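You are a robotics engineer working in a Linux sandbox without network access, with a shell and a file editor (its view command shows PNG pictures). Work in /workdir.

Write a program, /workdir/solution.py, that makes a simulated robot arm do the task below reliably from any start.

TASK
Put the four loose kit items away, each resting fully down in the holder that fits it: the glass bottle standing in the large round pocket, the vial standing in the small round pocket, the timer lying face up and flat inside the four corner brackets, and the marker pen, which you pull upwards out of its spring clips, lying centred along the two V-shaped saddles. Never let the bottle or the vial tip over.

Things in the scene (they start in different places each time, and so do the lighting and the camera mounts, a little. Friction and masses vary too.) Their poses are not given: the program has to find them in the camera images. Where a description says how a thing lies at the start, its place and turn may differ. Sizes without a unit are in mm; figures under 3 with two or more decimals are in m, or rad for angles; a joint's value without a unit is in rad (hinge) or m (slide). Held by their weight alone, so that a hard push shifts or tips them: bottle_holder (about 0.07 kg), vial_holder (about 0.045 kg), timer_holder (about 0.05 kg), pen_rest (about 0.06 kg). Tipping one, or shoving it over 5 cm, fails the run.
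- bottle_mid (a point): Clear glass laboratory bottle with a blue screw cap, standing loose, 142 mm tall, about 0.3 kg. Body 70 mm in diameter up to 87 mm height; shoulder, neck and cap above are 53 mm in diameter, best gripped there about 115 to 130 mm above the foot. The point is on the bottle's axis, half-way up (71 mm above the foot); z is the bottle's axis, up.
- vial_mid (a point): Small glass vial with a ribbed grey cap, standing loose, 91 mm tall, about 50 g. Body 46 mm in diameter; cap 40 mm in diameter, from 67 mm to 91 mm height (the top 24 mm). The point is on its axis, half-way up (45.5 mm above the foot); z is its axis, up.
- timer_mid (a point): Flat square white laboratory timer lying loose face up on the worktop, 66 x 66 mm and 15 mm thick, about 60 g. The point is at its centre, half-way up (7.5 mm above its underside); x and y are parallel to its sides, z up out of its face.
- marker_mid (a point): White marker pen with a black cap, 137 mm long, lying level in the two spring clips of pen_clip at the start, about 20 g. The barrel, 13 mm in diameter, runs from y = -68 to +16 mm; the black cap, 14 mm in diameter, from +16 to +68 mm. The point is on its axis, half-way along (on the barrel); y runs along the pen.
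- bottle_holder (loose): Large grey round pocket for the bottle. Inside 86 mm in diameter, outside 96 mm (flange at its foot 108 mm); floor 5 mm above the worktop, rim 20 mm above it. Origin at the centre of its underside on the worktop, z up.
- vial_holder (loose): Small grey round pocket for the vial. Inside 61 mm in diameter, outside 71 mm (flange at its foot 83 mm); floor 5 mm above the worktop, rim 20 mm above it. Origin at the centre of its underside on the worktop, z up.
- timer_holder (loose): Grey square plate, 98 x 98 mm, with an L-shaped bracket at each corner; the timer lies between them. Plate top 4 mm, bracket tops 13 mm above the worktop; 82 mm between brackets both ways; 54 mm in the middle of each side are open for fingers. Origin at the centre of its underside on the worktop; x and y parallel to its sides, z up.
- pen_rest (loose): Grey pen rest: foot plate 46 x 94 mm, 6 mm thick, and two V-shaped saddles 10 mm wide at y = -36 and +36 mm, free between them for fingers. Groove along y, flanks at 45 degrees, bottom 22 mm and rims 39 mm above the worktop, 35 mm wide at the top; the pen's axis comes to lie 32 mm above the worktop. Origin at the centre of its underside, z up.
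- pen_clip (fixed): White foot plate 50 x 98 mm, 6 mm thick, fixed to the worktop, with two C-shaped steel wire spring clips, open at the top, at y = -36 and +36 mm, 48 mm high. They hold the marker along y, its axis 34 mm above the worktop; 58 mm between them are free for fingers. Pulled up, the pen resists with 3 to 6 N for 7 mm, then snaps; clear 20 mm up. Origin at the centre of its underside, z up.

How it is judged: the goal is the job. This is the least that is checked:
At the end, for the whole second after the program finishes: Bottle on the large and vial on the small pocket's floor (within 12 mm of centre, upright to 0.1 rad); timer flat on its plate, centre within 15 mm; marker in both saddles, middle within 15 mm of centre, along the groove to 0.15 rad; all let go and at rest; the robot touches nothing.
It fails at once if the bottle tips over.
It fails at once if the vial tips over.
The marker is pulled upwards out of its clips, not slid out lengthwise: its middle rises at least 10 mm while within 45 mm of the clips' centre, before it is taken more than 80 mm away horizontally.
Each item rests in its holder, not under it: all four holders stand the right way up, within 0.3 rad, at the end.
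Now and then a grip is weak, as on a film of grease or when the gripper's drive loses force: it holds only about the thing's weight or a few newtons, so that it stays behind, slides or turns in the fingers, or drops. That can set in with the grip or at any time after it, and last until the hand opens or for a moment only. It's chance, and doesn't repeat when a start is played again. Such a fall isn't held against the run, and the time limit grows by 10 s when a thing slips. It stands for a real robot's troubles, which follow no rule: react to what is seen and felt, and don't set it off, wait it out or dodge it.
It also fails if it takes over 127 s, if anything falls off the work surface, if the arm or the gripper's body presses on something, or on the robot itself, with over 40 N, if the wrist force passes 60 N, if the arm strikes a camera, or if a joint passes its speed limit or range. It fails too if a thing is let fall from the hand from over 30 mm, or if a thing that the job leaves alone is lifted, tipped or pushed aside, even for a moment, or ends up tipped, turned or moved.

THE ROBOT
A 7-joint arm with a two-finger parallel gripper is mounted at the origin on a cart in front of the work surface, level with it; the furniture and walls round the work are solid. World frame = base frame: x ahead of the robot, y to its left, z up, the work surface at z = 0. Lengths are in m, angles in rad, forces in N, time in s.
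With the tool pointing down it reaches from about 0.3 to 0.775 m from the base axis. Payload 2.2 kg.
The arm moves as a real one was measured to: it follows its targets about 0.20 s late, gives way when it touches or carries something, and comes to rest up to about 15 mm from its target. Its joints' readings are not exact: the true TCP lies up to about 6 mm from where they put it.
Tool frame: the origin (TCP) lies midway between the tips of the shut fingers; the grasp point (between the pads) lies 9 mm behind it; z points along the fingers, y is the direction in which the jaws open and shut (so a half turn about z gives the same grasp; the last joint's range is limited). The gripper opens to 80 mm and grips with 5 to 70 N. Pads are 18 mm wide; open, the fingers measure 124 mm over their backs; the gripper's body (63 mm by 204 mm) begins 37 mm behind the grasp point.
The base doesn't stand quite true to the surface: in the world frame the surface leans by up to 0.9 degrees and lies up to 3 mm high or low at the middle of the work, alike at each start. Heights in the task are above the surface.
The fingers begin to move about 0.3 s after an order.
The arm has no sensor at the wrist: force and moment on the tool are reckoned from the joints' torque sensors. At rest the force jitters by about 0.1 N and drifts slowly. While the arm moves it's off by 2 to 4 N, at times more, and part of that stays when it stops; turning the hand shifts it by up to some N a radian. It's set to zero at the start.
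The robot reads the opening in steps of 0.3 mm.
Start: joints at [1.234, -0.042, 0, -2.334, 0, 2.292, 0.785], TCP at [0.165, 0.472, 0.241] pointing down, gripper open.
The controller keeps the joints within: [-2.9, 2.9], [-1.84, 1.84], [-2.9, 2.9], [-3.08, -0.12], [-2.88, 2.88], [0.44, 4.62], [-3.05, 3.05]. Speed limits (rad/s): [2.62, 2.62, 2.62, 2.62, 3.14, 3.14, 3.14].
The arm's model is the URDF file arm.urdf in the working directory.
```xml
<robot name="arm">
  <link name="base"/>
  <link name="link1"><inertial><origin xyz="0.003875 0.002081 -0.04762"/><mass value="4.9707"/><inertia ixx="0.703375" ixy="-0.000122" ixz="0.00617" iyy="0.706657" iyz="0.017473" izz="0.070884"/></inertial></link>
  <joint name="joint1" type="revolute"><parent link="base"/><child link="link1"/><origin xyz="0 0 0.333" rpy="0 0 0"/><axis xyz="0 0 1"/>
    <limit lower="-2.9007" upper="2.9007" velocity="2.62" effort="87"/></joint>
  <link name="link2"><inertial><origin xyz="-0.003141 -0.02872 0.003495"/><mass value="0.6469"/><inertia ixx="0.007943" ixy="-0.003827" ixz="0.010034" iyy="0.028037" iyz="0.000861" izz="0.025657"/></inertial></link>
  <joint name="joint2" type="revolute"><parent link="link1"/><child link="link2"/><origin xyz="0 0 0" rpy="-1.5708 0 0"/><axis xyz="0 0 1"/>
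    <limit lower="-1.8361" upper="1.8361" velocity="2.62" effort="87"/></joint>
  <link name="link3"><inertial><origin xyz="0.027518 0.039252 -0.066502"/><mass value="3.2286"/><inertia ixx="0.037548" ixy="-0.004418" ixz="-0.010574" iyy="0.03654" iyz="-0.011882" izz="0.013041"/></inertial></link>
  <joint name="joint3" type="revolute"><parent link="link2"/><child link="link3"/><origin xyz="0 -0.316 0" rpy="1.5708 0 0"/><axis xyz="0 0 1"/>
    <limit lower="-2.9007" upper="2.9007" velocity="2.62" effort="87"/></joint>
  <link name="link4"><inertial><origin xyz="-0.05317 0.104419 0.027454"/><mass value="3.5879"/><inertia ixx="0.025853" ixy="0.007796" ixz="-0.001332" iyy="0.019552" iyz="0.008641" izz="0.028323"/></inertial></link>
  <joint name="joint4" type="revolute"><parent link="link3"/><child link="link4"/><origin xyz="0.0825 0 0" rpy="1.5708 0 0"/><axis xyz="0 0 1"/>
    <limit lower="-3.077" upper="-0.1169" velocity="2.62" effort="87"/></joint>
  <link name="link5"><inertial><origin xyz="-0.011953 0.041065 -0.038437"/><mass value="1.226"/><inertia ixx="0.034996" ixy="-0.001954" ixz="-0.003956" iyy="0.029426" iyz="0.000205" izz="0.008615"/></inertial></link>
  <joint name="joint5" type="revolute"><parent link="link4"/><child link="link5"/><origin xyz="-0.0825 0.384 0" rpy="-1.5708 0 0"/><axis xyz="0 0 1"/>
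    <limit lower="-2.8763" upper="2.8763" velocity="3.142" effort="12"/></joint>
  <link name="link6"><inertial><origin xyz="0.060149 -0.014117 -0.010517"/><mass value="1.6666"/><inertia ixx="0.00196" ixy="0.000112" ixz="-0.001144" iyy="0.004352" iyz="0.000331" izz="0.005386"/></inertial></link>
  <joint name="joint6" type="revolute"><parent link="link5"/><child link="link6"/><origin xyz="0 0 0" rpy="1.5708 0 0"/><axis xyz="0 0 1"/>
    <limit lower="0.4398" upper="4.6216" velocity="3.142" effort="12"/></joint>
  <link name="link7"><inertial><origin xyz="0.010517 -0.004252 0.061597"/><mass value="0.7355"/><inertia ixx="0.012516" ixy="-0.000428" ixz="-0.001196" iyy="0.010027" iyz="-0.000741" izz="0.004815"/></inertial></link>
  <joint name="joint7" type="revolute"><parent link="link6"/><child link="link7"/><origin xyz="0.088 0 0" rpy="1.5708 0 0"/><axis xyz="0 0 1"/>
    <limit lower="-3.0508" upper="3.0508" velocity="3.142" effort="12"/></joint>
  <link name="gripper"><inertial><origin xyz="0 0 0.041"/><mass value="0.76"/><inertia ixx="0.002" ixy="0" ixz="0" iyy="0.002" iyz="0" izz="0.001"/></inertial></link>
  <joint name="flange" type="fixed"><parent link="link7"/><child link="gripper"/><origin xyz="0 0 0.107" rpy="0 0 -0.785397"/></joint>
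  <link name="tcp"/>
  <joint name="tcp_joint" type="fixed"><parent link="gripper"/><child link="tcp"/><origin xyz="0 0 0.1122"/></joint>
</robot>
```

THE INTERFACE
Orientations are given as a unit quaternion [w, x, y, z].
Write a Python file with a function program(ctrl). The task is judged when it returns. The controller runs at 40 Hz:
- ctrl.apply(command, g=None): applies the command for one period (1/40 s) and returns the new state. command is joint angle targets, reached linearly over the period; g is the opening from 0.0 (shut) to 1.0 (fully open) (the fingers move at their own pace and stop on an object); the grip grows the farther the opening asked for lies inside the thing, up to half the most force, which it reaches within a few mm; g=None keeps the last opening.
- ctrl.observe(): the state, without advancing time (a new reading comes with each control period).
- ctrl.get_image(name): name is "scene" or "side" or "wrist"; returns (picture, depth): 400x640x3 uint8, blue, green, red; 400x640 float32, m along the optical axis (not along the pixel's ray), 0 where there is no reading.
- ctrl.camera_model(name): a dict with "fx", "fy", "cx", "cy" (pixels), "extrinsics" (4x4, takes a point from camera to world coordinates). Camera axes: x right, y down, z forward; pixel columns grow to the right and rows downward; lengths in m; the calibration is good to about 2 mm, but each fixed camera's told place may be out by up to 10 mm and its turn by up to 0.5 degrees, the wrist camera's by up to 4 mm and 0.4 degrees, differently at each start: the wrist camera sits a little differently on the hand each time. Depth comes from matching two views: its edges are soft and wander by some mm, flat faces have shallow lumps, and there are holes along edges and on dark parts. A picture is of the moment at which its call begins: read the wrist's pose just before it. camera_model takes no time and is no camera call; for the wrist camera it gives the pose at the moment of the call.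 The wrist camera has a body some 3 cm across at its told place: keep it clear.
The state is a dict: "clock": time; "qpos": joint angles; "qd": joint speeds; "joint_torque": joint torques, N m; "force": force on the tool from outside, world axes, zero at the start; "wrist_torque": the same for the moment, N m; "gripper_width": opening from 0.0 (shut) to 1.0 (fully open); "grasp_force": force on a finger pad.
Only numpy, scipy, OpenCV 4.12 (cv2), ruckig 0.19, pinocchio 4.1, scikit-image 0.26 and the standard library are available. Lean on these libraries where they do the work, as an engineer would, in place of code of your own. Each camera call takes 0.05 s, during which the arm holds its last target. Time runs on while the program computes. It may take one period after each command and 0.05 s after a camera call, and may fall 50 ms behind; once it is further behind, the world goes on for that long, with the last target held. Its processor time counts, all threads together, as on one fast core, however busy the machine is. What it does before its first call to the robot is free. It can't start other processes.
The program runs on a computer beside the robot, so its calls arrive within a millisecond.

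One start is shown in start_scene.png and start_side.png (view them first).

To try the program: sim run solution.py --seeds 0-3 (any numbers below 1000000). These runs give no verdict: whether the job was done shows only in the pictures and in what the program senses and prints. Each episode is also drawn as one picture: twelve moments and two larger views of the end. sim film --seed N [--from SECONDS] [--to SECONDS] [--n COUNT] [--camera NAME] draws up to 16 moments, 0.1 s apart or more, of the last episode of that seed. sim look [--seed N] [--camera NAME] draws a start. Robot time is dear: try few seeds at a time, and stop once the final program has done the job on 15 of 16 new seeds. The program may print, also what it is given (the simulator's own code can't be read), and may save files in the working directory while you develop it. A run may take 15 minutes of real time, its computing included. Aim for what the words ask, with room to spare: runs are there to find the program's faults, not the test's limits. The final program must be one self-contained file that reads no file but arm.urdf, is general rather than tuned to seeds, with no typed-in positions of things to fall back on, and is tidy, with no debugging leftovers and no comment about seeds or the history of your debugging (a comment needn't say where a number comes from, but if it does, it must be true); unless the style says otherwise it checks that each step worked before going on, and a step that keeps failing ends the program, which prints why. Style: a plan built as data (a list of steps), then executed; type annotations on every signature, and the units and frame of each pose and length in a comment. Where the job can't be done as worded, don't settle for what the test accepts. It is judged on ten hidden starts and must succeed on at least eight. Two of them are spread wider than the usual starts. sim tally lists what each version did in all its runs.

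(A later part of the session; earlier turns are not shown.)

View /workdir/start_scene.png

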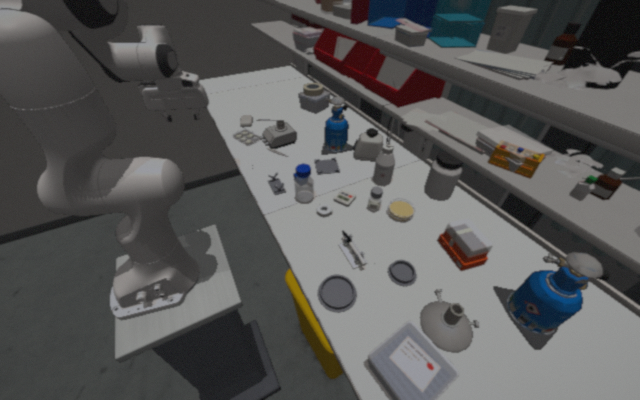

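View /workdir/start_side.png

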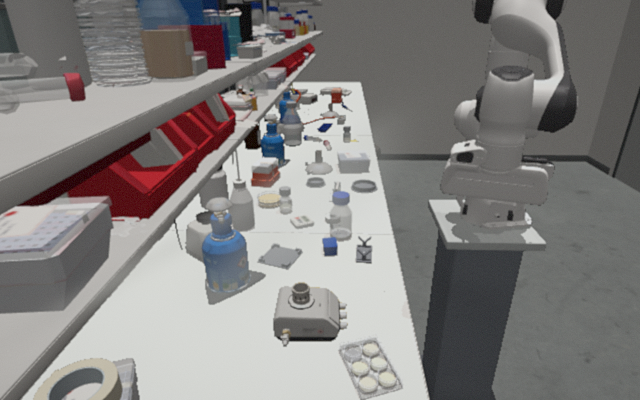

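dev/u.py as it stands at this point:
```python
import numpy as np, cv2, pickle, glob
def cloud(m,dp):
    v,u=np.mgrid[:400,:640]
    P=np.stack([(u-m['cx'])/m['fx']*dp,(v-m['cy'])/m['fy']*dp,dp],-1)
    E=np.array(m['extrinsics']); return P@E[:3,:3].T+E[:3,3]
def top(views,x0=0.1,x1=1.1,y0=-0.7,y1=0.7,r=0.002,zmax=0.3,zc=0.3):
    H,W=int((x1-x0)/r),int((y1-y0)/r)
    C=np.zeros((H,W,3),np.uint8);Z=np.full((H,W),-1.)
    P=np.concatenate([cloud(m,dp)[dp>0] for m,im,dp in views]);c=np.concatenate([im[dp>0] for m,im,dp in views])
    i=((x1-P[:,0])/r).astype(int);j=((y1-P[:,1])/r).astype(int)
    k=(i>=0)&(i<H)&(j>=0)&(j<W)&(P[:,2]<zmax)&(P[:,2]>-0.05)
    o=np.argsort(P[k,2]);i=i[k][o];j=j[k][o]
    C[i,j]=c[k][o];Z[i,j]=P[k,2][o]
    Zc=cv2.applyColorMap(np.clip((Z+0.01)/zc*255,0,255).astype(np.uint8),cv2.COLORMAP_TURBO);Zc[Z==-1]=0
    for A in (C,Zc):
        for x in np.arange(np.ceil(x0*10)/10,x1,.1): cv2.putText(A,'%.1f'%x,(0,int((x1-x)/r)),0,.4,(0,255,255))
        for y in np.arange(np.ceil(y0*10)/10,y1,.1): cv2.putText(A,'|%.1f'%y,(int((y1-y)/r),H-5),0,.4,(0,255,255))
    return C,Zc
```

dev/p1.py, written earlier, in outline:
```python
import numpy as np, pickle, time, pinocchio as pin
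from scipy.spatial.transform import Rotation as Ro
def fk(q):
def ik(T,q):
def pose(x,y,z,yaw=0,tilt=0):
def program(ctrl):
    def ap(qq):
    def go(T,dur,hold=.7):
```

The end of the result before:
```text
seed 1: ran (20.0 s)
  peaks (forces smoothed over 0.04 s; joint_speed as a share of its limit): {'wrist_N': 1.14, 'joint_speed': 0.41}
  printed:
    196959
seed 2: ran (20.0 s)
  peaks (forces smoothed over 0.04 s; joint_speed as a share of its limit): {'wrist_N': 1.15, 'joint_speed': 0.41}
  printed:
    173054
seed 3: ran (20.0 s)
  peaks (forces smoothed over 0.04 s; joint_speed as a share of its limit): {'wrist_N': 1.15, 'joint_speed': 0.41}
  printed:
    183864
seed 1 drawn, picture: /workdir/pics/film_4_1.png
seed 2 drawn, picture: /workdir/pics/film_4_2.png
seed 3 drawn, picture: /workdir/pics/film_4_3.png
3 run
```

```bash
cd /workdir; python3 - <<'E'
import sys;sys.path.insert(0,'dev')
from u import *
from p1 import fk
np.set_printoptions(precision=4,suppress=True,linewidth=200)
rows=[]
for f in (196959,173054,183864):
    log,views=pickle.load(open(f'data/p1_{f}.pkl','rb'))
    C,Z=top([v[1:4] for v in views[3:6]],x0=.26,x1=.8,y0=-.5,y1=.6,r=.0016,zmax=.2,zc=.07)
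    rows.append(np.hstack([C,Z]))
    for v in views[2:4]:print((np.linalg.inv(fk(v[4]['qpos']))@v[1]['extrinsics'])[:3])
cv2.imwrite('pics/a.png',np.vstack(rows))
log,views=pickle.load(open(f'data/p1_196959.pkl','rb'))
cv2.imwrite('pics/b.png',np.vstack([np.hstack([views[i][2],views[i+1][2]]) for i in (3,5,7)]))
for i,(q,g,s) in enumerate(log):
    if i%8==0 :print('%.2f'%s['clock'],(fk(q)[:3,3]*1e3).round(1),((fk(s['qpos'])-fk(q))[:3,3]*1e3).round(1),((s['qpos']-q)*1e3).round(1),s['force'].round(1),g,round(s['gripper_width'],3),round(s['grasp_force'],1))
E
```

View /workdir/pics/a.png

View /workdir/pics/b.png

```text
[[-0.0003 -0.9462 -0.3235  0.0713]
 [ 1.     -0.0003 -0.0002 -0.0205]
 [ 0.0001 -0.3235  0.9462 -0.0927]]
[[-0.0003 -0.9462 -0.3235  0.0713]
 [ 1.     -0.0002 -0.0002 -0.0205]
 [ 0.0002 -0.3235  0.9462 -0.0927]]
[[-0.0003 -0.9462 -0.3235  0.0713]
 [ 1.     -0.0003 -0.0003 -0.0205]
 [ 0.0002 -0.3235  0.9462 -0.0927]]
[[-0.0002 -0.9462 -0.3235  0.0713]
 [ 1.     -0.0002 -0.0002 -0.0205]
 [ 0.0001 -0.3235  0.9462 -0.0927]]
[[-0.0002 -0.9462 -0.3235  0.0713]
 [ 1.     -0.0002 -0.0002 -0.0205]
 [ 0.0001 -0.3235  0.9462 -0.0927]]
[[-0.0003 -0.9462 -0.3235  0.0713]
 [ 1.     -0.0002 -0.0002 -0.0205]
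 [ 0.0001 -0.3235  0.9462 -0.0927]]
0.17 [165.4 472.1 241.6] [-0.  0.  0.] [ 0. -0.  0.  0.  0. -0. -0.] [-0.  -0.1 -0.1] 1.0 1.0 0.0
0.38 [173.1 469.9 242. ] [-7.6  2.1 -0.4] [ 13.2   2.1  -0.3   3.2  12.7  -7.8 -24.5] [-0.3  0.1 -0.3] 1.0 1.0 0.0
0.57 [206.3 459.3 244. ] [-33.1  10.1  -2.3] [  58.3   11.5   -2.2   17.2   65.   -41.2 -112.3] [-0.7  0.2 -0.1] 1.0 1.0 0.0
0.78 [263.5 435.1 248.4] [-53.5  25.2  -4.7] [ 104.6   28.8   -4.2   41.5  111.5  -76.4 -203.1] [-1.7  1.4 -0.4] 1.0 1.0 0.0
0.97 [328.  397.2 255.2] [-55.   39.7  -9.2] [ 128.8   48.9   -7.5   61.4  136.9  -93.2 -263.5] [-2.   0.8  0.6] 1.0 1.0 0.0
1.18 [381.3 354.1 262.2] [-40.3  43.3 -11.1] [ 122.4   57.5   -9.8   67.8  135.5  -92.1 -269.7] [-3.   1.2  0. ] 1.0 1.0 0.0
1.38 [414.3 319.5 267.3] [-20.3  33.2  -9.5] [  89.7   52.7  -10.4   60.3  108.2  -74.5 -218.6] [-4.  -0.4 -0.3] 1.0 1.0 0.0
1.57 [428.1 302.5 269.7] [-4.  15.7 -6.9] [  45.1   41.   -10.4   44.4   66.7  -47.6 -132.5] [-4.5  0.1 -1.3] 1.0 1.0 0.0
1.77 [430. 300. 270.] [ 4.5  2.5 -5. ] [ 13.5  30.1 -10.4  30.2  34.6 -27.1 -59.5] [-5.9  0.  -1.4] 1.0 1.0 0.0
1.98 [430. 300. 270.] [ 4.6  0.9 -4.4] [ 10.3  25.7 -10.2  25.6  28.1 -23.5 -36.3] [-6.3  0.6 -1.1] 1.0 1.0 0.0
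2.17 [430. 300. 270.] [ 4.5  0.9 -4.2] [ 10.3  25.1 -10.2  25.1  27.7 -23.1 -32.6] [-6.4  0.7 -1.1] 1.0 1.0 0.0
2.38 [430. 300. 270.] [ 4.5  0.8 -4.2] [ 10.3  25.1 -10.3  25.1  27.7 -23.1 -32. ] [-6.3  0.7 -1.3] 1.0 1.0 0.0
2.62 [430.3 298.9 270. ] [ 4.2  1.9 -4.3] [ 12.5  26.4 -10.2  26.6  26.  -23.9 -28.3] [-6.4  0.8 -1.5] 1.0 1.0 0.0
2.83 [433.5 284.5 270.4] [ 1.  15.4 -4.8] [ 40.7  43.  -10.2  45.3   2.8 -34.3  19.5] [-6.4  1.6 -1.5] 1.0 1.0 0.0
3.02 [440.  248.2 271.3] [-1.  37.9 -6.2] [ 86.9  75.8 -10.2  80.3 -55.7 -51.2 124.5] [-5.5  2.1 -0.1] 1.0 1.0 0.0
3.23 [444.9 194.6 272.1] [ 4.6 53.3 -7.2] [ 116.8  108.   -10.2  112.8 -108.6  -62.3  198.8] [-5.3  2.2 -1.2] 1.0 1.0 0.0
3.42 [444.1 136.5 272.2] [13.7 55.6 -6.4] [ 121.3  123.8  -10.2  128.3 -120.5  -65.2  216.1] [-5.4  2.2 -1.5] 1.0 1.0 0.0
3.62 [438.2  88.1 271.3] [19.1 44.4 -5. ] [ 100.7  116.5  -10.3  118.5 -109.4  -58.2  188.8] [-4.8  0.2 -2. ] 1.0 1.0 0.0
3.83 [432.3  59.2 270.4] [17.  25.4 -4.3] [ 62.5  89.  -10.3  87.1 -82.6 -43.9 129.5] [-5.4  0.6 -2.6] 1.0 1.0 0.0
4.03 [430.1  50.2 270. ] [10.1  7.3 -4.2] [ 23.9  53.9 -10.3  49.3 -53.2 -28.8  65.9] [-7.   0.  -1.6] 1.0 1.0 0.0
4.22 [430.  50. 270.] [ 5.1  0.4 -3.8] [  9.1  31.7 -10.2  27.9 -39.7 -22.2  37.7] [-5.5  0.6 -2.2] 1.0 1.0 0.0
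4.42 [430.  50. 270.] [ 4.   0.3 -3.5] [  9.1  26.9 -10.3  24.  -38.6 -21.5  35.8] [-6.   0.9 -2. ] 1.0 1.0 0.0
4.62 [430.  50. 270.] [ 4.   0.3 -3.5] [  9.1  26.8 -10.3  24.  -38.5 -21.4  35.6] [-6.   0.9 -2.2] 1.0 1.0 0.0
4.88 [430.  50. 270.] [ 4.   0.3 -3.5] [  9.1  26.8 -10.2  23.9 -38.5 -21.3  35.6] [-6.   1.1 -2.1] 1.0 1.0 0.0
5.08 [431.5  44.5 270.1] [ 2.5  5.8 -3.6] [ 21.4  23.4 -10.3  20.2 -51.6 -19.3  58.9] [-6.1  1.1 -2.1] 1.0 1.0 0.0
5.28 [437.5  20.1 270.4] [-2.8 24.7 -3.8] [ 63.5   8.5 -10.2   3.4 -92.5 -10.  135.5] [-5.5  2.5 -1.2] 1.0 1.0 0.0
5.47 [444.6 -25.4 270.6] [-7.9 44.  -4. ] [ 104.9  -19.   -10.3  -27.4 -137.9    7.1  218.1] [-5.8  1.7 -1.8] 1.0 1.0 0.0
5.67 [446.9 -83.  270.6] [-7.2 54.3 -1.2] [ 125.7  -48.4  -10.3  -56.1 -164.9   28.5  265.3] [-5.4  2.4 -0.8] 1.0 1.0 0.0
5.88 [ 442.4 -138.5  270.3] [-2.2 51.2  0.5] [ 119.9  -56.   -10.3  -63.4 -162.1   37.6  258.8] [-5.7  1.4 -1.3] 1.0 1.0 0.0
6.08 [ 435.2 -178.6  270.1] [-0.  36.4  0.2] [  89.   -46.1  -10.3  -54.1 -130.3   35.   200.5] [-5.2  0.5 -0.7] 1.0 1.0 0.0
6.28 [ 430.7 -197.3  270. ] [-2.3 16.4 -0.8] [ 45.6 -29.4 -10.3 -38.2 -82.9  28.5 114.6] [-6.4  0.  -1.9] 1.0 1.0 0.0
6.47 [ 430. -200.  270.] [-4.8  2.1 -1.5] [ 14.5 -15.5 -10.3 -24.8 -46.   23.1  48.5] [-4.9  0.4 -1.7] 1.0 1.0 0.0
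6.67 [ 430. -200.  270.] [-4.3  0.3 -1.8] [ 11.3 -11.1 -10.2 -20.8 -38.6  22.4  35.9] [-4.6  1.2 -1.4] 1.0 1.0 0.0
6.88 [ 430. -200.  270.] [-4.3  0.3 -1.7] [ 11.3 -11.  -10.3 -20.6 -38.3  22.3  35.2] [-4.8  1.4 -1.3] 1.0 1.0 0.0
7.08 [ 430. -200.  270.] [-4.3  0.3 -1.7] [ 11.3 -11.  -10.2 -20.6 -38.3  22.2  35.1] [-4.7  1.3 -1.1] 1.0 1.0 0.0
7.33 [ 430. -200.  270.] [-4.3  0.3 -1.7] [ 11.3 -11.  -10.3 -20.6 -38.3  22.2  35.1] [-4.6  1.2 -1.2] 0 1.0 0.0
7.53 [ 430. -200.  270.] [-4.3  0.3 -1.7] [ 11.3 -11.  -10.3 -20.6 -38.3  22.2  35. ] [-4.8  1.3 -1.3] 0 0.99 0.0
7.72 [ 430. -200.  270.] [-4.3  0.3 -1.7] [ 11.3 -11.  -10.3 -20.6 -38.3  22.2  35.1] [-4.6  1.2 -1.3] 0 0.774 0.0
7.92 [ 430. -200.  270.] [-4.3  0.3 -1.7] [ 11.3 -11.  -10.3 -20.6 -38.3  22.2  35.1] [-4.8  1.2 -1.2] 0 0.525 0.0
8.12 [ 430. -200.  270.] [-4.3  0.3 -1.7] [ 11.3 -11.  -10.3 -20.6 -38.3  22.2  35.1] [-4.5  1.2 -1.1] 0 0.276 0.0
8.32 [ 430. -200.  270.] [-4.3  0.3 -1.7] [ 11.3 -11.  -10.3 -20.6 -38.3  22.2  35.1] [-4.6  1.3 -1.1] 0 0.037 0.0
8.57 [ 430. -200.  270.] [-4.3  0.3 -1.7] [ 11.3 -11.  -10.3 -20.6 -38.3  22.2  35.1] [-4.8  1.1 -1.1] 1 0.007 0.0
8.78 [ 430. -200.  270.] [-4.3  0.3 -1.7] [ 11.3 -11.  -10.2 -20.6 -38.3  22.2  35.1] [-4.8  1.2 -1.3] 1 0.007 0.0
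8.97 [ 430. -200.  270.] [-4.3  0.3 -1.7] [ 11.3 -11.  -10.3 -20.6 -38.3  22.2  35. ] [-4.8  1.3 -1.2] 1 0.172 0.0
9.18 [ 430. -200.  270.] [-4.3  0.3 -1.7] [ 11.3 -11.  -10.3 -20.6 -38.3  22.2  35. ] [-4.6  1.1 -1.1] 1 0.417 0.0
9.38 [ 430. -200.  270.] [-4.3  0.3 -1.8] [ 11.3 -11.  -10.3 -20.6 -38.3  22.2  35. ] [-4.8  0.9 -1. ] 1 0.667 0.0
9.57 [ 430. -200.  270.] [-4.3  0.3 -1.7] [ 11.3 -11.  -10.3 -20.6 -38.3  22.2  35.1] [-4.7  1.2 -1. ] 1 0.916 0.0
9.78 [ 430. -200.  270.] [-4.3  0.3 -1.7] [ 11.3 -11.  -10.2 -20.6 -38.3  22.2  35. ] [-4.8  1.3 -1. ] 1 1.0 0.0
9.97 [ 432.9 -197.   268.5] [-7.2 -2.6 -0.3] [  4.8 -20.4 -10.2 -29.2 -25.3  30.5  17.5] [-4.9  1.  -1.3] 1 1.0 0.0
10.18 [ 444.9 -183.8  261.6] [-17.4 -12.3   5.3] [-22.9 -55.5  -5.6 -59.5  31.1  53.5 -58.5] [-4.8 -0.2 -0.5] 1 1.0 0.0
10.38 [ 463.  -161.1  248.2] [-25.9 -21.   13.5] [ -51.   -98.5   -0.8  -95.3  107.2   77.6 -151.6] [-5.9 -0.7 -0.7] 1 1.0 0.0
10.57 [ 480.1 -135.6  230.6] [-26.2 -21.5  19.9] [ -59.3 -123.9    1.1 -116.8  131.5   92.3 -180.9] [-5.1 -0.5 -1.2] 1 1.0 0.0
10.78 [ 491.9 -115.1  214.1] [-21.2 -15.5  19.8] [ -52.1 -118.2    2.2 -113.7  122.8   89.7 -165.7] [-5.3 -0.2  0.5] 1 1.0 0.0
10.97 [ 498.1 -103.6  203.5] [-14.3  -7.1  12.8] [ -33.4  -84.     2.4  -87.1   89.2   70.3 -117. ] [-4.3  0.8  0.4] 1 1.0 0.0
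11.18 [ 500.  -100.1  200.1] [-7.6  0.   3.4] [-12.5 -39.6   2.4 -50.2  48.3  44.  -58.9] [-4.2  0.3  0.5] 1 1.0 0.0
11.38 [ 500. -100.  200.] [-3.6  1.9 -1.6] [ -4.6 -13.5   2.4 -27.2  28.3  29.5 -31.3] [-3.8  0.2 -0.1] 1 1.0 0.0
11.57 [ 500. -100.  200.] [-2.6  1.5 -1.7] [ -4.6  -9.8   2.4 -22.   26.   25.6 -28.3] [-4.  -0.2  0.1] 1 1.0 0.0
11.78 [ 500. -100.  200.] [-2.4  1.5 -1.5] [ -4.6  -9.8   2.4 -21.2  25.8  24.8 -27.9] [-4.2 -0.2 -0.2] 1 1.0 0.0
12.03 [ 500. -100.  200.] [-2.5  1.5 -1.5] [ -4.6  -9.8   2.4 -21.2  25.7  24.7 -27.8] [-4.2 -0.5 -0.3] 1 1.0 0.0
12.22 [ 503.1 -100.   200. ] [-5.4  1.4 -1.4] [ -5.7 -17.7   2.4 -31.3  25.7  27.1 -28.9] [-4.5 -0.4 -0. ] 1 1.0 0.0
12.43 [ 505. -100.  200.] [-5.4  1.1 -0.5] [ -6.5 -19.6   2.4 -31.3  25.6  26.3 -29.1] [-4.9 -0.2  0.5] 1 1.0 0.0
12.62 [ 505. -100.  200.] [-3.5  0.7 -0.6] [ -6.5 -14.2   2.4 -24.4  25.6  24.7 -28.9] [-5.   0.6  1. ] 1 1.0 0.0
12.82 [ 505. -100.  200.] [-3.1  0.6 -1. ] [ -6.5 -12.1   2.4 -23.   25.6  24.7 -28.9] [-5.5  0.8  1.1] 1 1.0 0.0
13.03 [ 505. -100.  200.] [-3.1  0.6 -1. ] [ -6.5 -12.    2.4 -22.8  25.6  24.6 -28.9] [-5.4  0.7  1.2] 1 1.0 0.0
13.22 [ 505.9 -100.   200. ] [-4.   0.6 -1. ] [ -6.8 -14.3   2.4 -25.8  25.6  25.3 -29.2] [-5.4  0.5  1. ] 1 1.0 0.0
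13.43 [ 509.8 -100.   200. ] [-6.9  0.4 -0.7] [ -8.2 -22.6   2.4 -36.   25.4  27.6 -30.3] [-5.   0.5  1.1] 1 1.0 0.0
13.62 [ 510. -100.  200.] [-4.3  0.2 -0.3] [ -7.6 -16.7   2.4 -27.3  25.4  25.3 -29.6] [-4.6  0.6  0.4] 1 1.0 0.0
13.82 [ 510. -100.  200.] [-3.3  0.2 -0.9] [ -7.3 -12.7   2.4 -23.5  25.4  24.7 -29.3] [-4.5  1.1 -0.2] 1 1.0 0.0
14.03 [ 510. -100.  200.] [-3.2  0.2 -1. ] [ -7.3 -12.    2.4 -23.   25.5  24.6 -29.3] [-4.6  0.9 -0.3] 1 1.0 0.0
14.22 [ 510. -100.  200.] [-3.2  0.2 -1. ] [ -7.3 -12.    2.4 -22.8  25.4  24.5 -29.3] [-4.7  1.2 -0.3] 1 1.0 0.0
14.43 [ 510.  -100.   193.8] [-3.2  0.2  5. ] [ -7.3 -22.9   2.4 -18.8  25.4   9.2 -29.3] [-4.6  1.1 -0.2] 1 1.0 0.0
14.62 [ 510. -100.  190.] [-4.3  0.4  4.7] [ -7.3 -21.9   2.4 -16.3  25.5  -0.3 -29.2] [-4.2  1.3 -0.1] 1 1.0 0.0
14.82 [ 510. -100.  190.] [-5.5  0.7  0. ] [ -7.3 -12.9   2.4 -16.3  25.4  -0.3 -29.1] [-4.1  0.6  0.4] 1 1.0 0.0
15.03 [ 510. -100.  190.] [-5.5  0.6 -0.3] [ -7.3 -12.    2.4 -16.   25.4  -0.3 -29.1] [-4.3  0.6  0.3] 1 1.0 0.0
15.22 [ 510. -100.  190.] [-5.3  0.6 -0.1] [ -7.3 -12.    2.4 -15.5  25.4  -0.3 -29. ] [-4.6  0.5  0.4] 1 1.0 0.0
15.43 [510.  -98.2 190. ] [-5.3 -1.2 -0.1] [-10.7 -11.1   2.4 -14.4  25.3  -0.6 -32.5] [-4.4  0.5  0.2] 1 1.0 0.0
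15.62 [510.  -90.5 190. ] [-4.9 -6.9 -0.1] [-21.3  -7.5   2.4  -9.4  25.4  -1.9 -42.5] [-5.2 -0.4 -0.5] 1 1.0 0.0
15.82 [510. -90. 190.] [-3.6 -0.4 -0.1] [ -8.5  -7.2   2.4  -9.1  25.4  -2.  -30.7] [-5.3  0.9 -0.7] 1 1.0 0.0
16.02 [510. -90. 190.] [-3.3  1.2 -0.1] [ -5.3  -7.2   2.4  -9.1  25.2  -2.  -27.7] [-6.   0.3 -0.4] 1 1.0 0.0
16.23 [510. -90. 190.] [-3.3  1.2 -0.1] [ -5.3  -7.3   2.4  -9.1  25.3  -2.  -27.7] [-6.2 -0.  -0.4] 1 1.0 0.0
16.48 [510. -90. 190.] [-3.3  1.2 -0.1] [ -5.3  -7.2   2.4  -9.1  25.3  -2.  -27.7] [-6.1 -0.  -0.4] 1 1.0 0.0
16.68 [511.2 -83.7 190. ] [-4.5 -5.1 -0.1] [-17.6  -7.5   2.4  -9.5  24.9  -1.9  -8.2] [-6.3 -0.2 -0.5] 1 1.0 0.0
16.88 [515.4 -56.2 190. ] [ -7.6 -26.   -0.1] [-57.5  -8.8   2.4 -11.2  19.6  -1.4  69.7] [-4.7 -1.1 -0.7] 1 1.0 0.0
17.07 [519.3  -6.8 190. ] [ -7.6 -45.9  -0.1] [-95.1 -11.    2.6 -14.1  18.5  -0.7 143. ] [-3.7 -1.4 -0.3] 1 1.0 0.0
17.27 [517.6  52.9 190. ] [ -2.9 -53.6   0.1] [-110.   -13.4    3.8  -16.9   18.5    0.3  183.8] [-2.7 -1.5  0.8] 1 1.0 0.0
17.48 [510.4 106.  190. ] [  1.9 -45.6   0.5] [-95.8 -14.2   5.4 -17.1  18.5   1.1 178.5] [-1.5 -0.3 -0. ] 1 1.0 0.0
17.68 [502.9 139.2 190. ] [  1.2 -26.4   0.5] [-58.8 -13.8   5.9 -16.8  18.6   1.7 129.7] [-0.4  0.7 -0.4] 1 1.0 0.0
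17.88 [500.1 149.7 190. ] [-3.6 -6.3  0.5] [-18.5 -13.9   5.9 -17.   18.5   1.8  63.1] [ 0.1  0.4 -0.3] 1 1.0 0.0
18.07 [500. 150. 190.] [-5.8  1.2  0.5] [ -3.6 -13.9   5.9 -17.   18.5   1.8  22.8] [-0.5  0.5 -0.1] 1 1.0 0.0
18.27 [500. 150. 190.] [-5.8  1.1  0.5] [ -3.5 -13.9   5.8 -17.   18.5   1.8  12.5] [ 0.3 -0.7  0. ] 1 1.0 0.0
18.48 [500. 150. 190.] [-5.8  1.1  0.5] [ -3.6 -13.9   5.8 -17.   18.5   1.8  10.7] [-0.1 -0.8  0.3] 1 1.0 0.0
```

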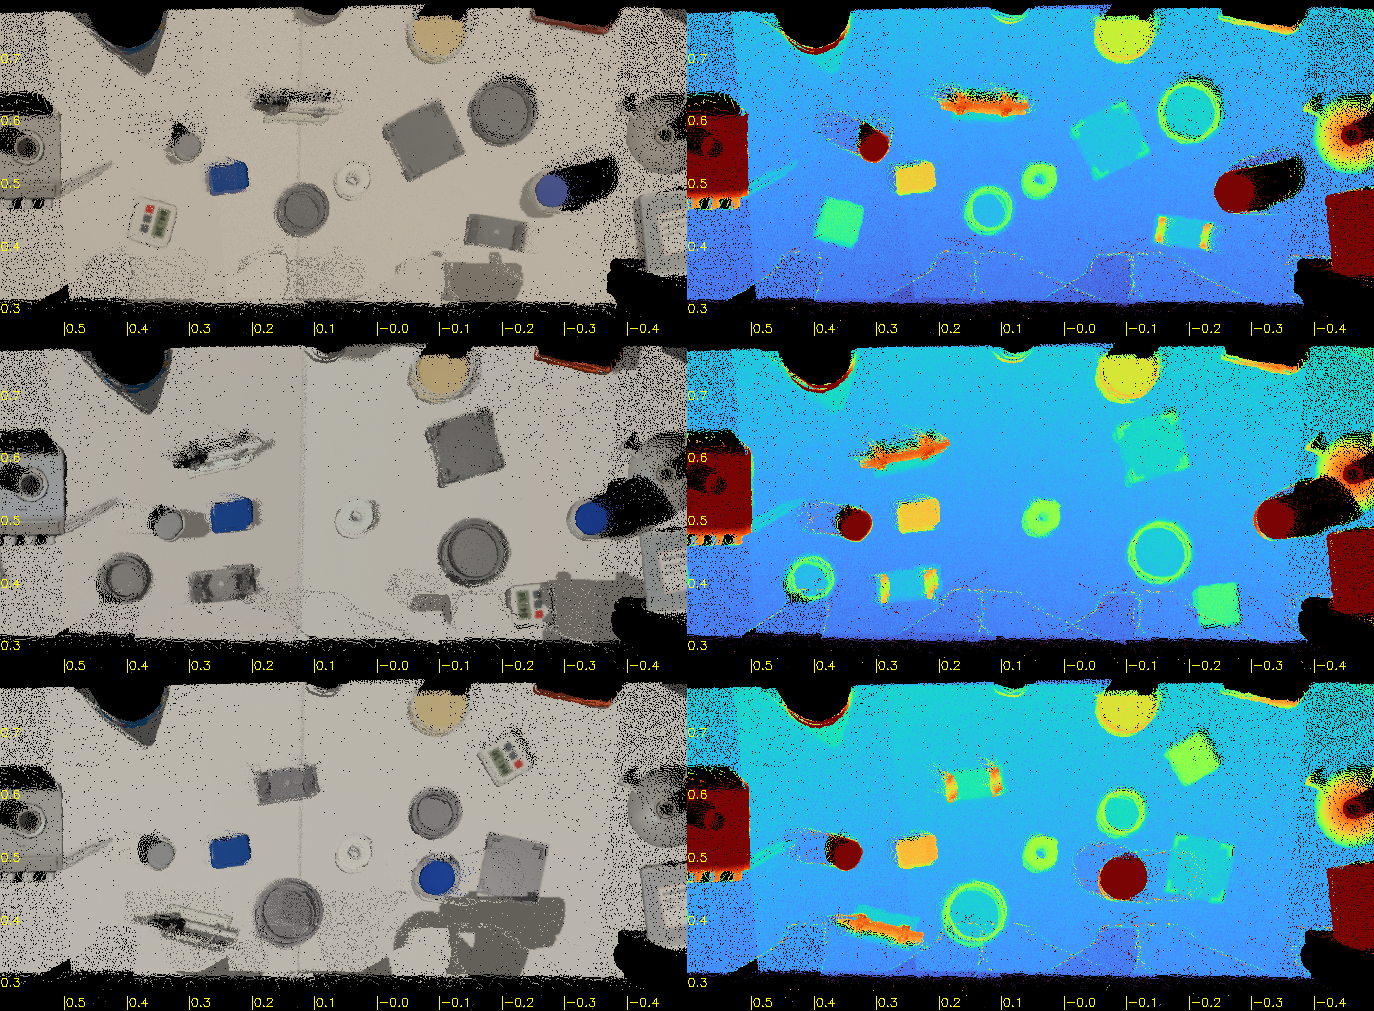

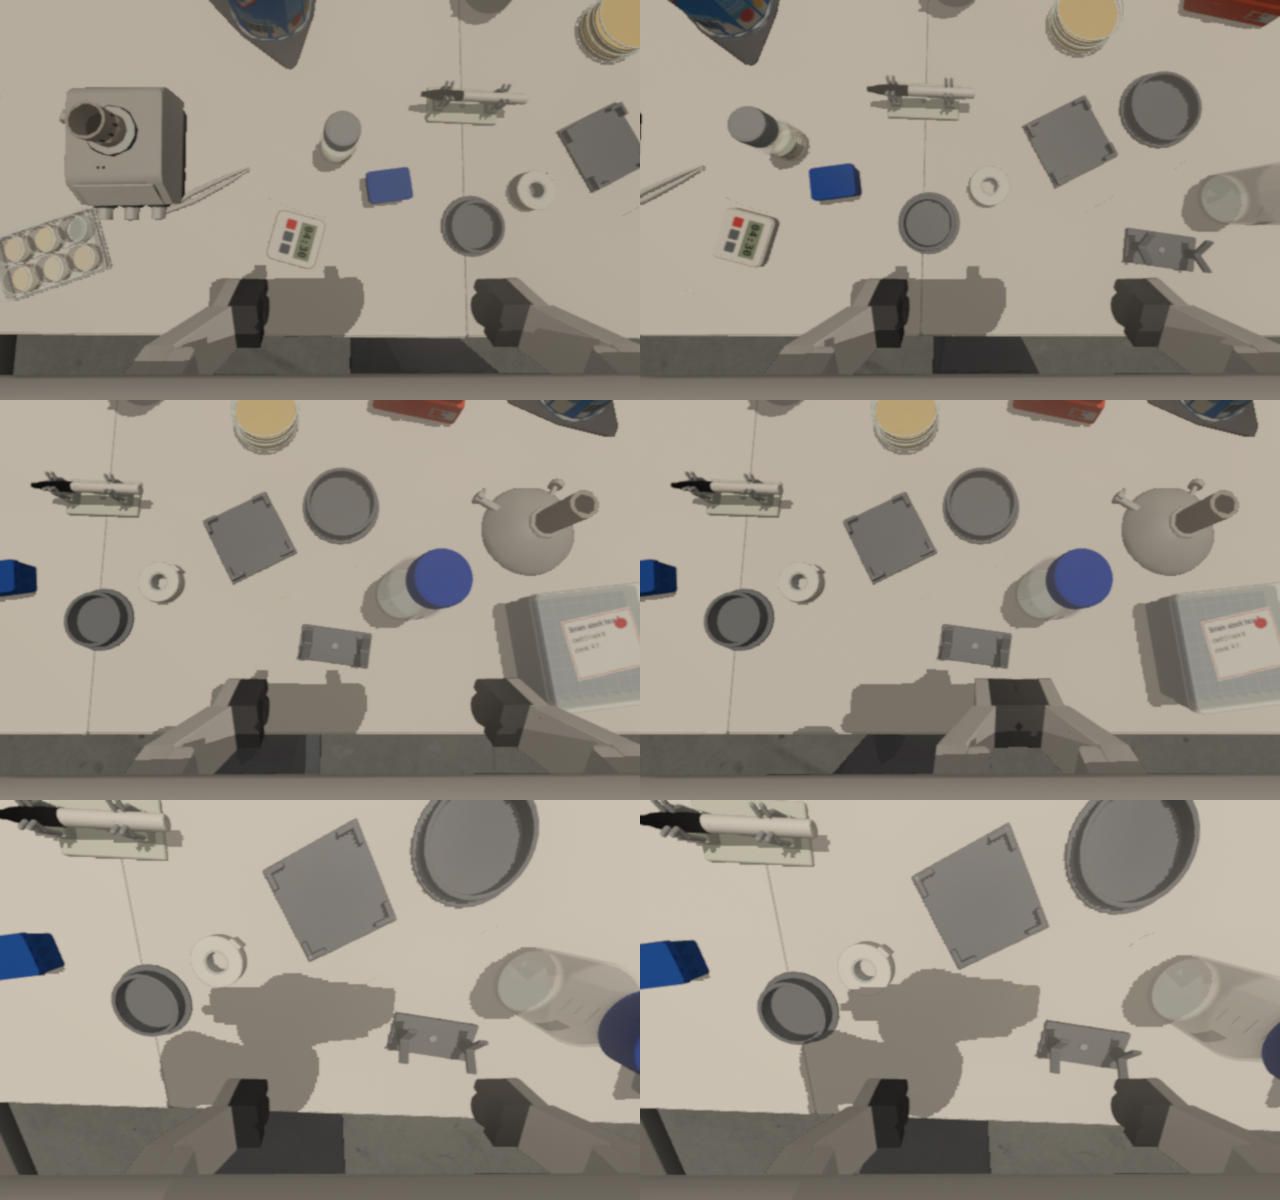

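```bash
cd /workdir; python3 - <<'E'
import sys;sys.path.insert(0,'dev')
from u import *
from p1 import fk
np.set_printoptions(precision=4,suppress=True,linewidth=200)
rows=[]
def sc(P,c,a,b,ra,rb,k=4000):
    W=int((ra[1]-ra[0])*k);H=int((rb[1]-rb[0])*k);I=np.full((H,W,3),255,np.uint8)
    for t in np.arange(-.2,.2,.01):
        cv2.line(I,(int((t-ra[0])*k),0),(int((t-ra[0])*k),H),(200,200,200) if abs(t)>1e-6 else (0,0,255));cv2.line(I,(0,int((t-rb[0])*k)),(W,int((t-rb[0])*k)),(200,200,200) if abs(t)>1e-6 else (0,0,255))
    i=((P[:,b]-rb[0])*k).astype(int);j=((P[:,a]-ra[0])*k).astype(int);m=(i>=0)&(i<H)&(j>=0)&(j<W);I[i[m],j[m]]=c[m];return I
for f in (196959,173054,183864):
    log,views=pickle.load(open(f'data/p1_{f}.pkl','rb'))
    r=[]
    for v in (views[5],views[6]):
        T=np.linalg.inv(fk(v[4]['qpos']));P=cloud(v[1],v[3])[v[3]>0];P=P@T[:3,:3].T+T[:3,3];k=P[:,2]<.03;P=P[k]
        c=cv2.applyColorMap(np.clip((P[:,0]+.015)/.04*255,0,255).astype(np.uint8)[:,None],cv2.COLORMAP_TURBO)[:,0]
        r.append(sc(P,c,1,2,(-.07,.07) if v is views[5] else (-.04,.04),(-.06,.02)))
        c=cv2.applyColorMap(np.clip((P[:,1]+.07)/.14*255,0,255).astype(np.uint8)[:,None],cv2.COLORMAP_TURBO)[:,0]
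        r.append(sc(P,c,0,2,(-.02,.04),(-.06,.02)))
    rows.append(np.hstack(r))
    for v in views[2:]:
        P=cloud(v[1],v[3])[v[3]>0];P=P[(abs(P[:,2])<.02)&(P[:,0]>.33)&(P[:,0]<.8)&(abs(P[:,1])<.5)]
        A=np.c_[P[:,0]-.5,P[:,1],np.ones(len(P))];k=np.ones(len(P),bool)
        for t in (.006,.004,.002,.002,.002):
            c=np.linalg.lstsq(A[k],P[k,2])[0];e=P[:,2]-A@c;k=abs(e)<t
        print(f,c*1e3,e[k].std()*1e3,k.mean())
cv2.imwrite('pics/a.png',np.vstack(rows))
v=views[7];z=cloud(v[1],v[3])[...,2];zc=cv2.applyColorMap(np.clip((z+0.005)/.05*255,0,255).astype(np.uint8),cv2.COLORMAP_TURBO);zc[v[3]==0]=0
log,views=pickle.load(open(f'data/p1_196959.pkl','rb'))
v=views[7];z=cloud(v[1],v[3])[...,2];zc=cv2.applyColorMap(np.clip((z+0.005)/.05*255,0,255).astype(np.uint8),cv2.COLORMAP_TURBO);zc[v[3]==0]=0
cv2.imwrite('pics/b.png',cv2.resize(zc,None,fx=2,fy=2,interpolation=0))
E
cat > dev/ident.py <<'E'
import sys;sys.path.insert(0,'dev')
from u import *
from p1 import *
from scipy.signal import savgol_filter as sg
from scipy.optimize import least_squares
np.set_printoptions(precision=2,suppress=True,linewidth=200)
for f in (196959,173054,183864):
    log,_=pickle.load(open(f'data/p1_{f}.pkl','rb'))
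    t=np.array([l[2]['clock'] for l in log]);qc=np.array([l[0] for l in log]);q=np.array([l[2]['qpos'] for l in log]);qd=np.array([l[2]['qd'] for l in log])
    for i in (90,185,280,470,540,650,len(log)-1):
        J=pin.computeFrameJacobian(M,D,q[i],F,pin.LOCAL_WORLD_ALIGNED)
        print(f,i,(qc[i]-q[i])*1e3,(np.diag([40,30,50,25,35,25,10])+J.T@np.diag([750]*3+[15]*3)@J)@(qc[i]-q[i]))
E
python3 dev/ident.py
```

View /workdir/pics/a.png

View /workdir/pics/b.png

```text
196959 [10.2837  1.1546 -1.5135] 0.7601697543932798 0.8333694357197011
196959 [15.3279  8.4288 -2.2177] 0.7646106750710927 0.8449175716852879
196959 [17.1278  3.8985  1.7755] 0.7654504240450372 0.8466339301621236
196959 [15.9328 -1.4996  3.2266] 0.7683392988762883 0.8516266587749447
196959 [15.9216 -1.5285  3.2268] 0.7683791386206554 0.8520229903451219
196959 [16.7498 -6.5697  1.7457] 0.7207826948360712 0.7884789866631877
196959 [16.8324 -6.7339  1.6868] 0.7166380305859112 0.7778346200353455
196959 [15.8842 -5.3626  1.6617] 0.7190019036674086 0.8784839943902074
173054 [15.3881  1.0907  2.0002] 0.7643005467316913 0.7728869775416701
173054 [17.2639  5.6731  0.3193] 0.7655805652611393 0.8767632526458531
173054 [18.9563  1.1469  3.5812] 0.7664431943000978 0.8518811489593118
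173054 [17.8081 -4.1934  4.352 ] 0.7664415808985254 0.8717470274133037
173054 [17.7924 -4.1659  4.3528] 0.763307311787545 0.8861997567949519
173054 [ 18.5141 -11.5843   2.4977] 0.7176990568989582 0.849125861524045
173054 [ 18.5106 -11.8413   2.3981] 0.7140553836206992 0.8465059522195406
173054 [21.2514 -5.4934  2.8849] 0.7142398549197215 0.9105515962253127
183864 [ 8.5852  1.2102 -0.6136] 0.7619252074615309 0.8565899428236329
183864 [15.1653 10.4029 -0.5847] 0.7637979967232131 0.8441713616509464
183864 [16.8913  5.9387  3.8966] 0.7640889265111086 0.8778757811737835
183864 [15.7228  0.5408  5.8753] 0.7648468123815472 0.8604988301293938
183864 [15.7239  0.534   5.8769] 0.7639723428970348 0.8613015992070933
183864 [16.3124 -5.1249  3.2001] 0.7287817732260555 0.8162865875161631
183864 [16.324  -5.2912  3.0704] 0.7224812853701699 0.8092727400402603
183864 [14.4472 -4.9603  2.9057] 0.7223164605330521 0.8498981969312147
196959 90 [-10.29 -25.11  10.22 -25.08 -27.71  23.12  31.95] [ 0.25 -2.69  1.17  0.19 -0.94  0.99  0.44]
196959 185 [ -9.28 -26.78  10.27 -23.89  38.71  21.31 -35.85] [-0.15 -2.1   0.65 -0.13  1.38  0.86 -0.37]
196959 280 [-11.3   10.96  10.26  20.63  38.33 -22.21 -35.07] [ 0.16 -0.39  1.    2.22  1.41 -0.2  -0.37]
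196959 470 [  5.3   14.78  -2.42  27.64 -25.72 -26.28  28.55] [-0.06 -0.35 -0.4   2.45 -1.02 -0.01  0.38]
196959 540 [  7.34  12.12  -2.4   23.08 -25.46 -24.74  29.28] [ 0.44 -0.12  0.02  1.72 -0.96 -0.24  0.37]
196959 650 [ 25.94   7.76  -2.42   9.79 -24.12   1.78  -5.96] [ 5.64 -0.25  4.54  1.55 -0.92  0.66 -0.77]
196959 727 [  3.54  13.93  -5.74  17.05 -18.54  -1.84 -10.45] [-0.58  0.01 -1.05  2.08 -1.18  0.82 -0.44]
173054 90 [-10.32 -25.09  10.24 -25.07 -27.71  23.11  31.97] [ 0.25 -2.69  1.17  0.19 -0.94  0.99  0.44]
173054 185 [ -9.27 -26.76  10.25 -23.9   38.69  21.32 -35.86] [-0.15 -2.09  0.65 -0.13  1.38  0.86 -0.37]
173054 280 [-11.32  10.96  10.25  20.65  38.37 -22.22 -35.08] [ 0.15 -0.4   1.    2.23  1.41 -0.2  -0.36]
173054 470 [  5.3   14.74  -2.42  27.64 -25.73 -26.26  28.55] [-0.06 -0.37 -0.4   2.47 -1.02 -0.01  0.38]
173054 540 [  7.32  12.11  -2.42  23.12 -25.44 -24.73  29.27] [ 0.44 -0.13  0.01  1.73 -0.96 -0.24  0.37]
173054 650 [ 25.95   7.75  -2.41   9.8  -24.11   1.8   -5.99] [ 5.65 -0.25  4.54  1.56 -0.92  0.66 -0.77]
173054 727 [  3.56  13.93  -5.76  17.03 -18.52  -1.82 -10.43] [-0.58  0.01 -1.05  2.08 -1.18  0.82 -0.43]
183864 90 [-10.31 -25.09  10.22 -25.11 -27.71  23.11  31.96] [ 0.25 -2.68  1.17  0.18 -0.94  0.99  0.44]
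183864 185 [ -9.29 -26.76  10.28 -23.92  38.69  21.32 -35.85] [-0.15 -2.09  0.65 -0.14  1.38  0.86 -0.37]
183864 280 [-11.28  10.96  10.26  20.64  38.32 -22.24 -35.1 ] [ 0.17 -0.39  1.01  2.22  1.41 -0.2  -0.37]
183864 470 [  5.32  14.78  -2.42  27.65 -25.72 -26.26  28.55] [-0.05 -0.36 -0.4   2.46 -1.02 -0.01  0.38]
183864 540 [  7.33  12.12  -2.43  23.1  -25.43 -24.72  29.25] [ 0.43 -0.13  0.01  1.73 -0.96 -0.24  0.37]
183864 650 [ 25.92   7.74  -2.41   9.79 -24.11   1.77  -6.  ] [ 5.64 -0.25  4.54  1.55 -0.92  0.66 -0.77]
183864 727 [  3.55  13.95  -5.75  17.03 -18.54  -1.83 -10.45] [-0.58  0.02 -1.05  2.07 -1.18  0.81 -0.44]
```

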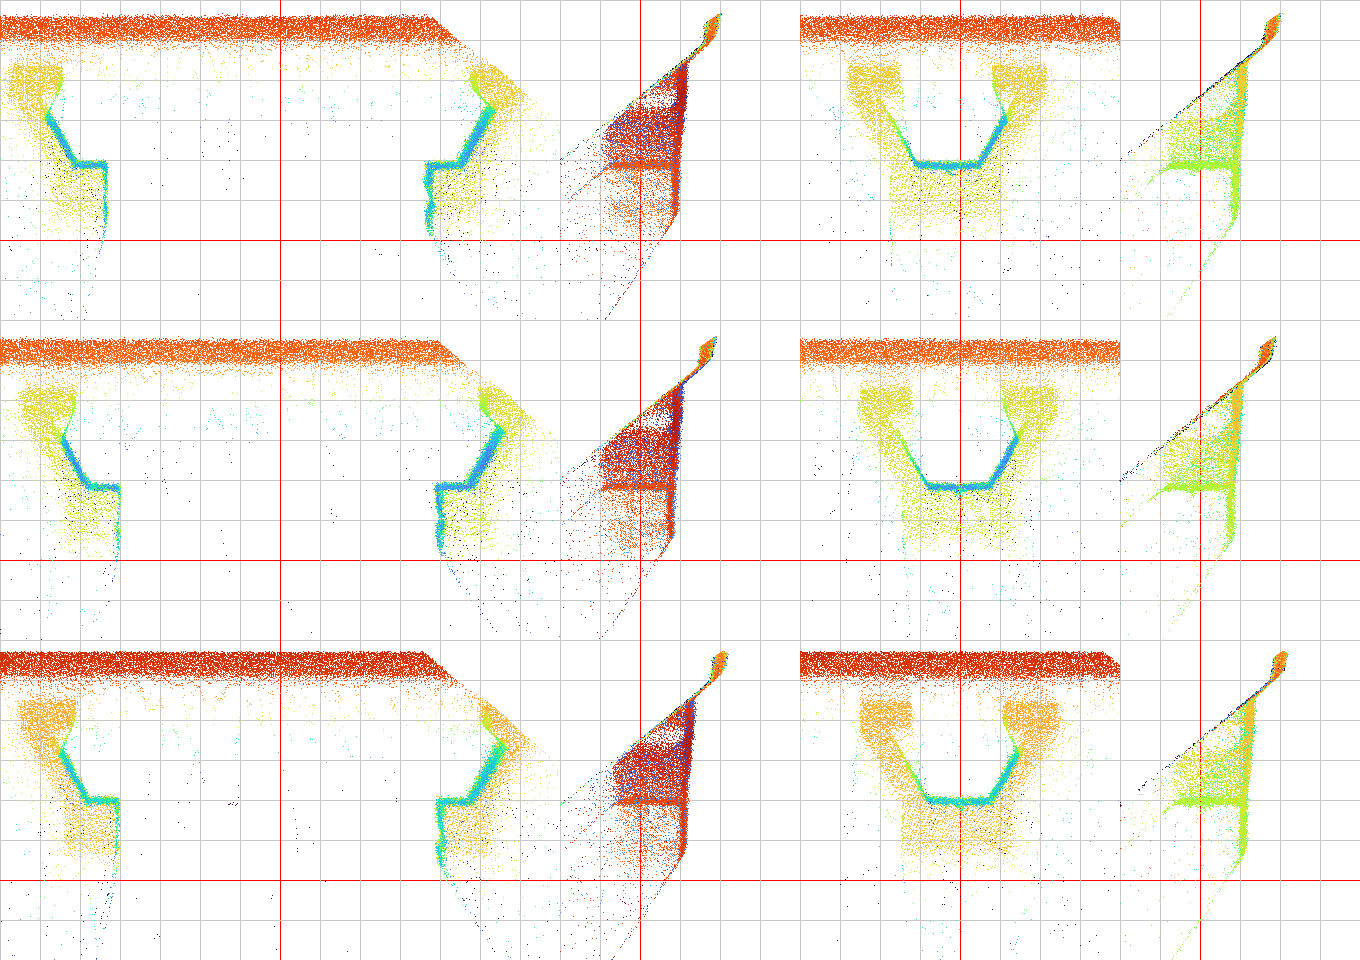

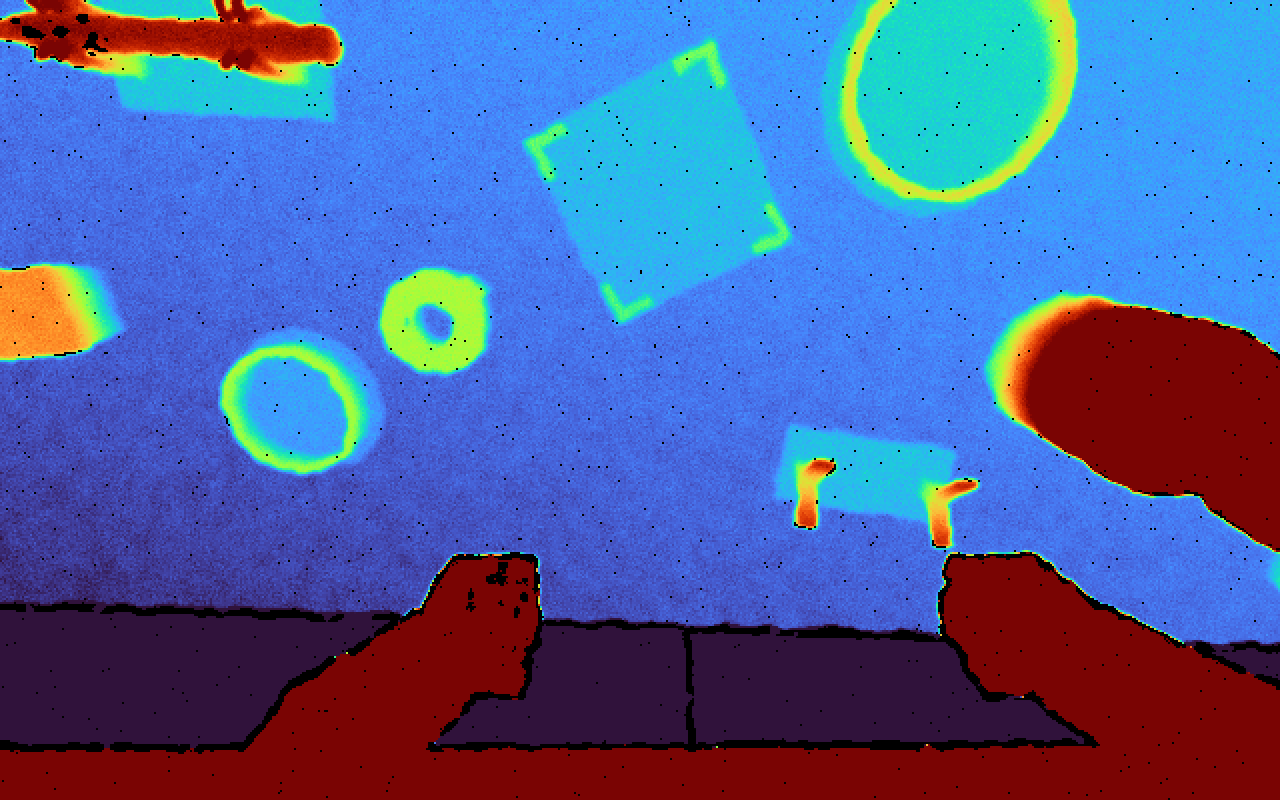

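```bash
cd /workdir; cat > dev/ident.py <<'E'
import sys;sys.path.insert(0,'dev')
from u import *
from p1 import *
from scipy.signal import savgol_filter as sg
np.set_printoptions(precision=2,suppress=True,linewidth=200)
log,_=pickle.load(open(f'data/p1_196959.pkl','rb'))
t0=np.array([l[2]['clock'] for l in log]);t=np.arange(t0[0],t0[-1],.025)
I=lambda A,tt:np.stack([np.interp(tt,t0,A[:,j]) for j in range(7)],1)
qc0=np.array([l[0] for l in log]);q=I(np.array([l[2]['qpos'] for l in log]),t)
qd=sg(q,7,3,1,.025,axis=0);qdd=sg(q,9,3,2,.025,axis=0)
Js=np.array([pin.computeFrameJacobian(M,D,x,F,pin.LOCAL_WORLD_ALIGNED).copy() for x in q])
tau=np.array([pin.rnea(M,D,a,b,c).copy()-pin.computeGeneralizedGravity(M,D,a) for a,b,c in zip(q,qd,qdd)])
for d in (0,.025,.05,.075,.1):
    e=I(qc0,t-d)-q
    K=np.diag([40,30,50,25,35,25,10])+np.einsum('nij,i,nik->njk',Js,[750]*3+[15]*3,Js)
    Dm=np.diag([4,6,5,5,3,2,1])+np.einsum('nij,i,nik->njk',Js,[37]*3+[2]*3,Js)
    r=np.einsum('njk,nk->nj',K,e)-np.einsum('njk,nk->nj',Dm,qd)-tau
    print(d)
    for j in range(7):
        k=abs(qd[:,j])>.01;A=np.c_[np.sign(qd[k,j]),np.ones(k.sum()),qd[k,j],qdd[k,j]]
        if k.sum()>5:
            c=np.linalg.lstsq(A,r[k,j])[0];print('  ',j+1,k.sum(),c,(r[k,j]-A@c).std().round(2))
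E
python3 dev/ident.py
```

```text
0
   1 293 [ 1.23  0.14 24.45  3.56] 1.8
   2 265 [ 1.16 -0.98  7.85  1.44] 1.08
   3 36 [ 10.01  -6.08  47.19 -11.12] 3.95
   4 274 [1.02 0.57 5.61 1.  ] 1.7
   5 230 [ 1.18 -0.04  3.72  0.6 ] 0.78
   6 224 [-0.66 -0.57  3.84  0.57] 1.41
   7 321 [0.49 0.08 1.34 0.24] 0.49
0.025
   1 293 [ 0.94  0.13 19.48  2.59] 1.36
   2 265 [ 1.14 -1.03  6.45  1.04] 0.87
   3 36 [ 7.85 -4.67 36.82 -9.06] 3.2
   4 274 [1.02 0.63 4.85 0.78] 1.36
   5 230 [ 1.16 -0.01  2.83  0.42] 0.66
   6 224 [-0.44 -0.38  2.52  0.41] 1.13
   7 321 [0.45 0.05 0.95 0.16] 0.31
0.05
   1 293 [ 0.73  0.1  14.24  1.74] 0.94
   2 265 [ 1.12 -1.08  4.98  0.66] 0.67
   3 36 [ 5.75 -3.26 26.5  -6.82] 2.4
   4 274 [1.03 0.68 4.05 0.58] 1.03
   5 230 [1.14 0.03 1.91 0.26] 0.55
   6 224 [-0.22 -0.19  1.17  0.26] 0.85
   7 321 [0.42 0.02 0.55 0.09] 0.14
0.075
   1 293 [0.57 0.05 8.77 1.02] 0.55
   2 265 [ 1.1  -1.13  3.44  0.31] 0.47
   3 36 [ 3.73 -1.87 16.32 -4.4 ] 1.56
   4 274 [1.04 0.73 3.23 0.38] 0.7
   5 230 [1.12 0.06 0.95 0.11] 0.45
   6 224 [ 0.02 -0.   -0.2   0.11] 0.58
   7 321 [ 0.39 -0.    0.13  0.03] 0.04
0.1
   1 293 [ 0.47 -0.02  3.1   0.42] 0.32
   2 265 [ 1.08 -1.19  1.84 -0.  ] 0.3
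   3 36 [ 1.79 -0.49  6.36 -1.83] 0.67
   4 274 [1.05 0.78 2.38 0.21] 0.4
   5 230 [ 1.12  0.09 -0.03 -0.01] 0.35
   6 224 [ 0.26  0.18 -1.59 -0.02] 0.32
   7 321 [ 0.37 -0.03 -0.31 -0.02] 0.21
```

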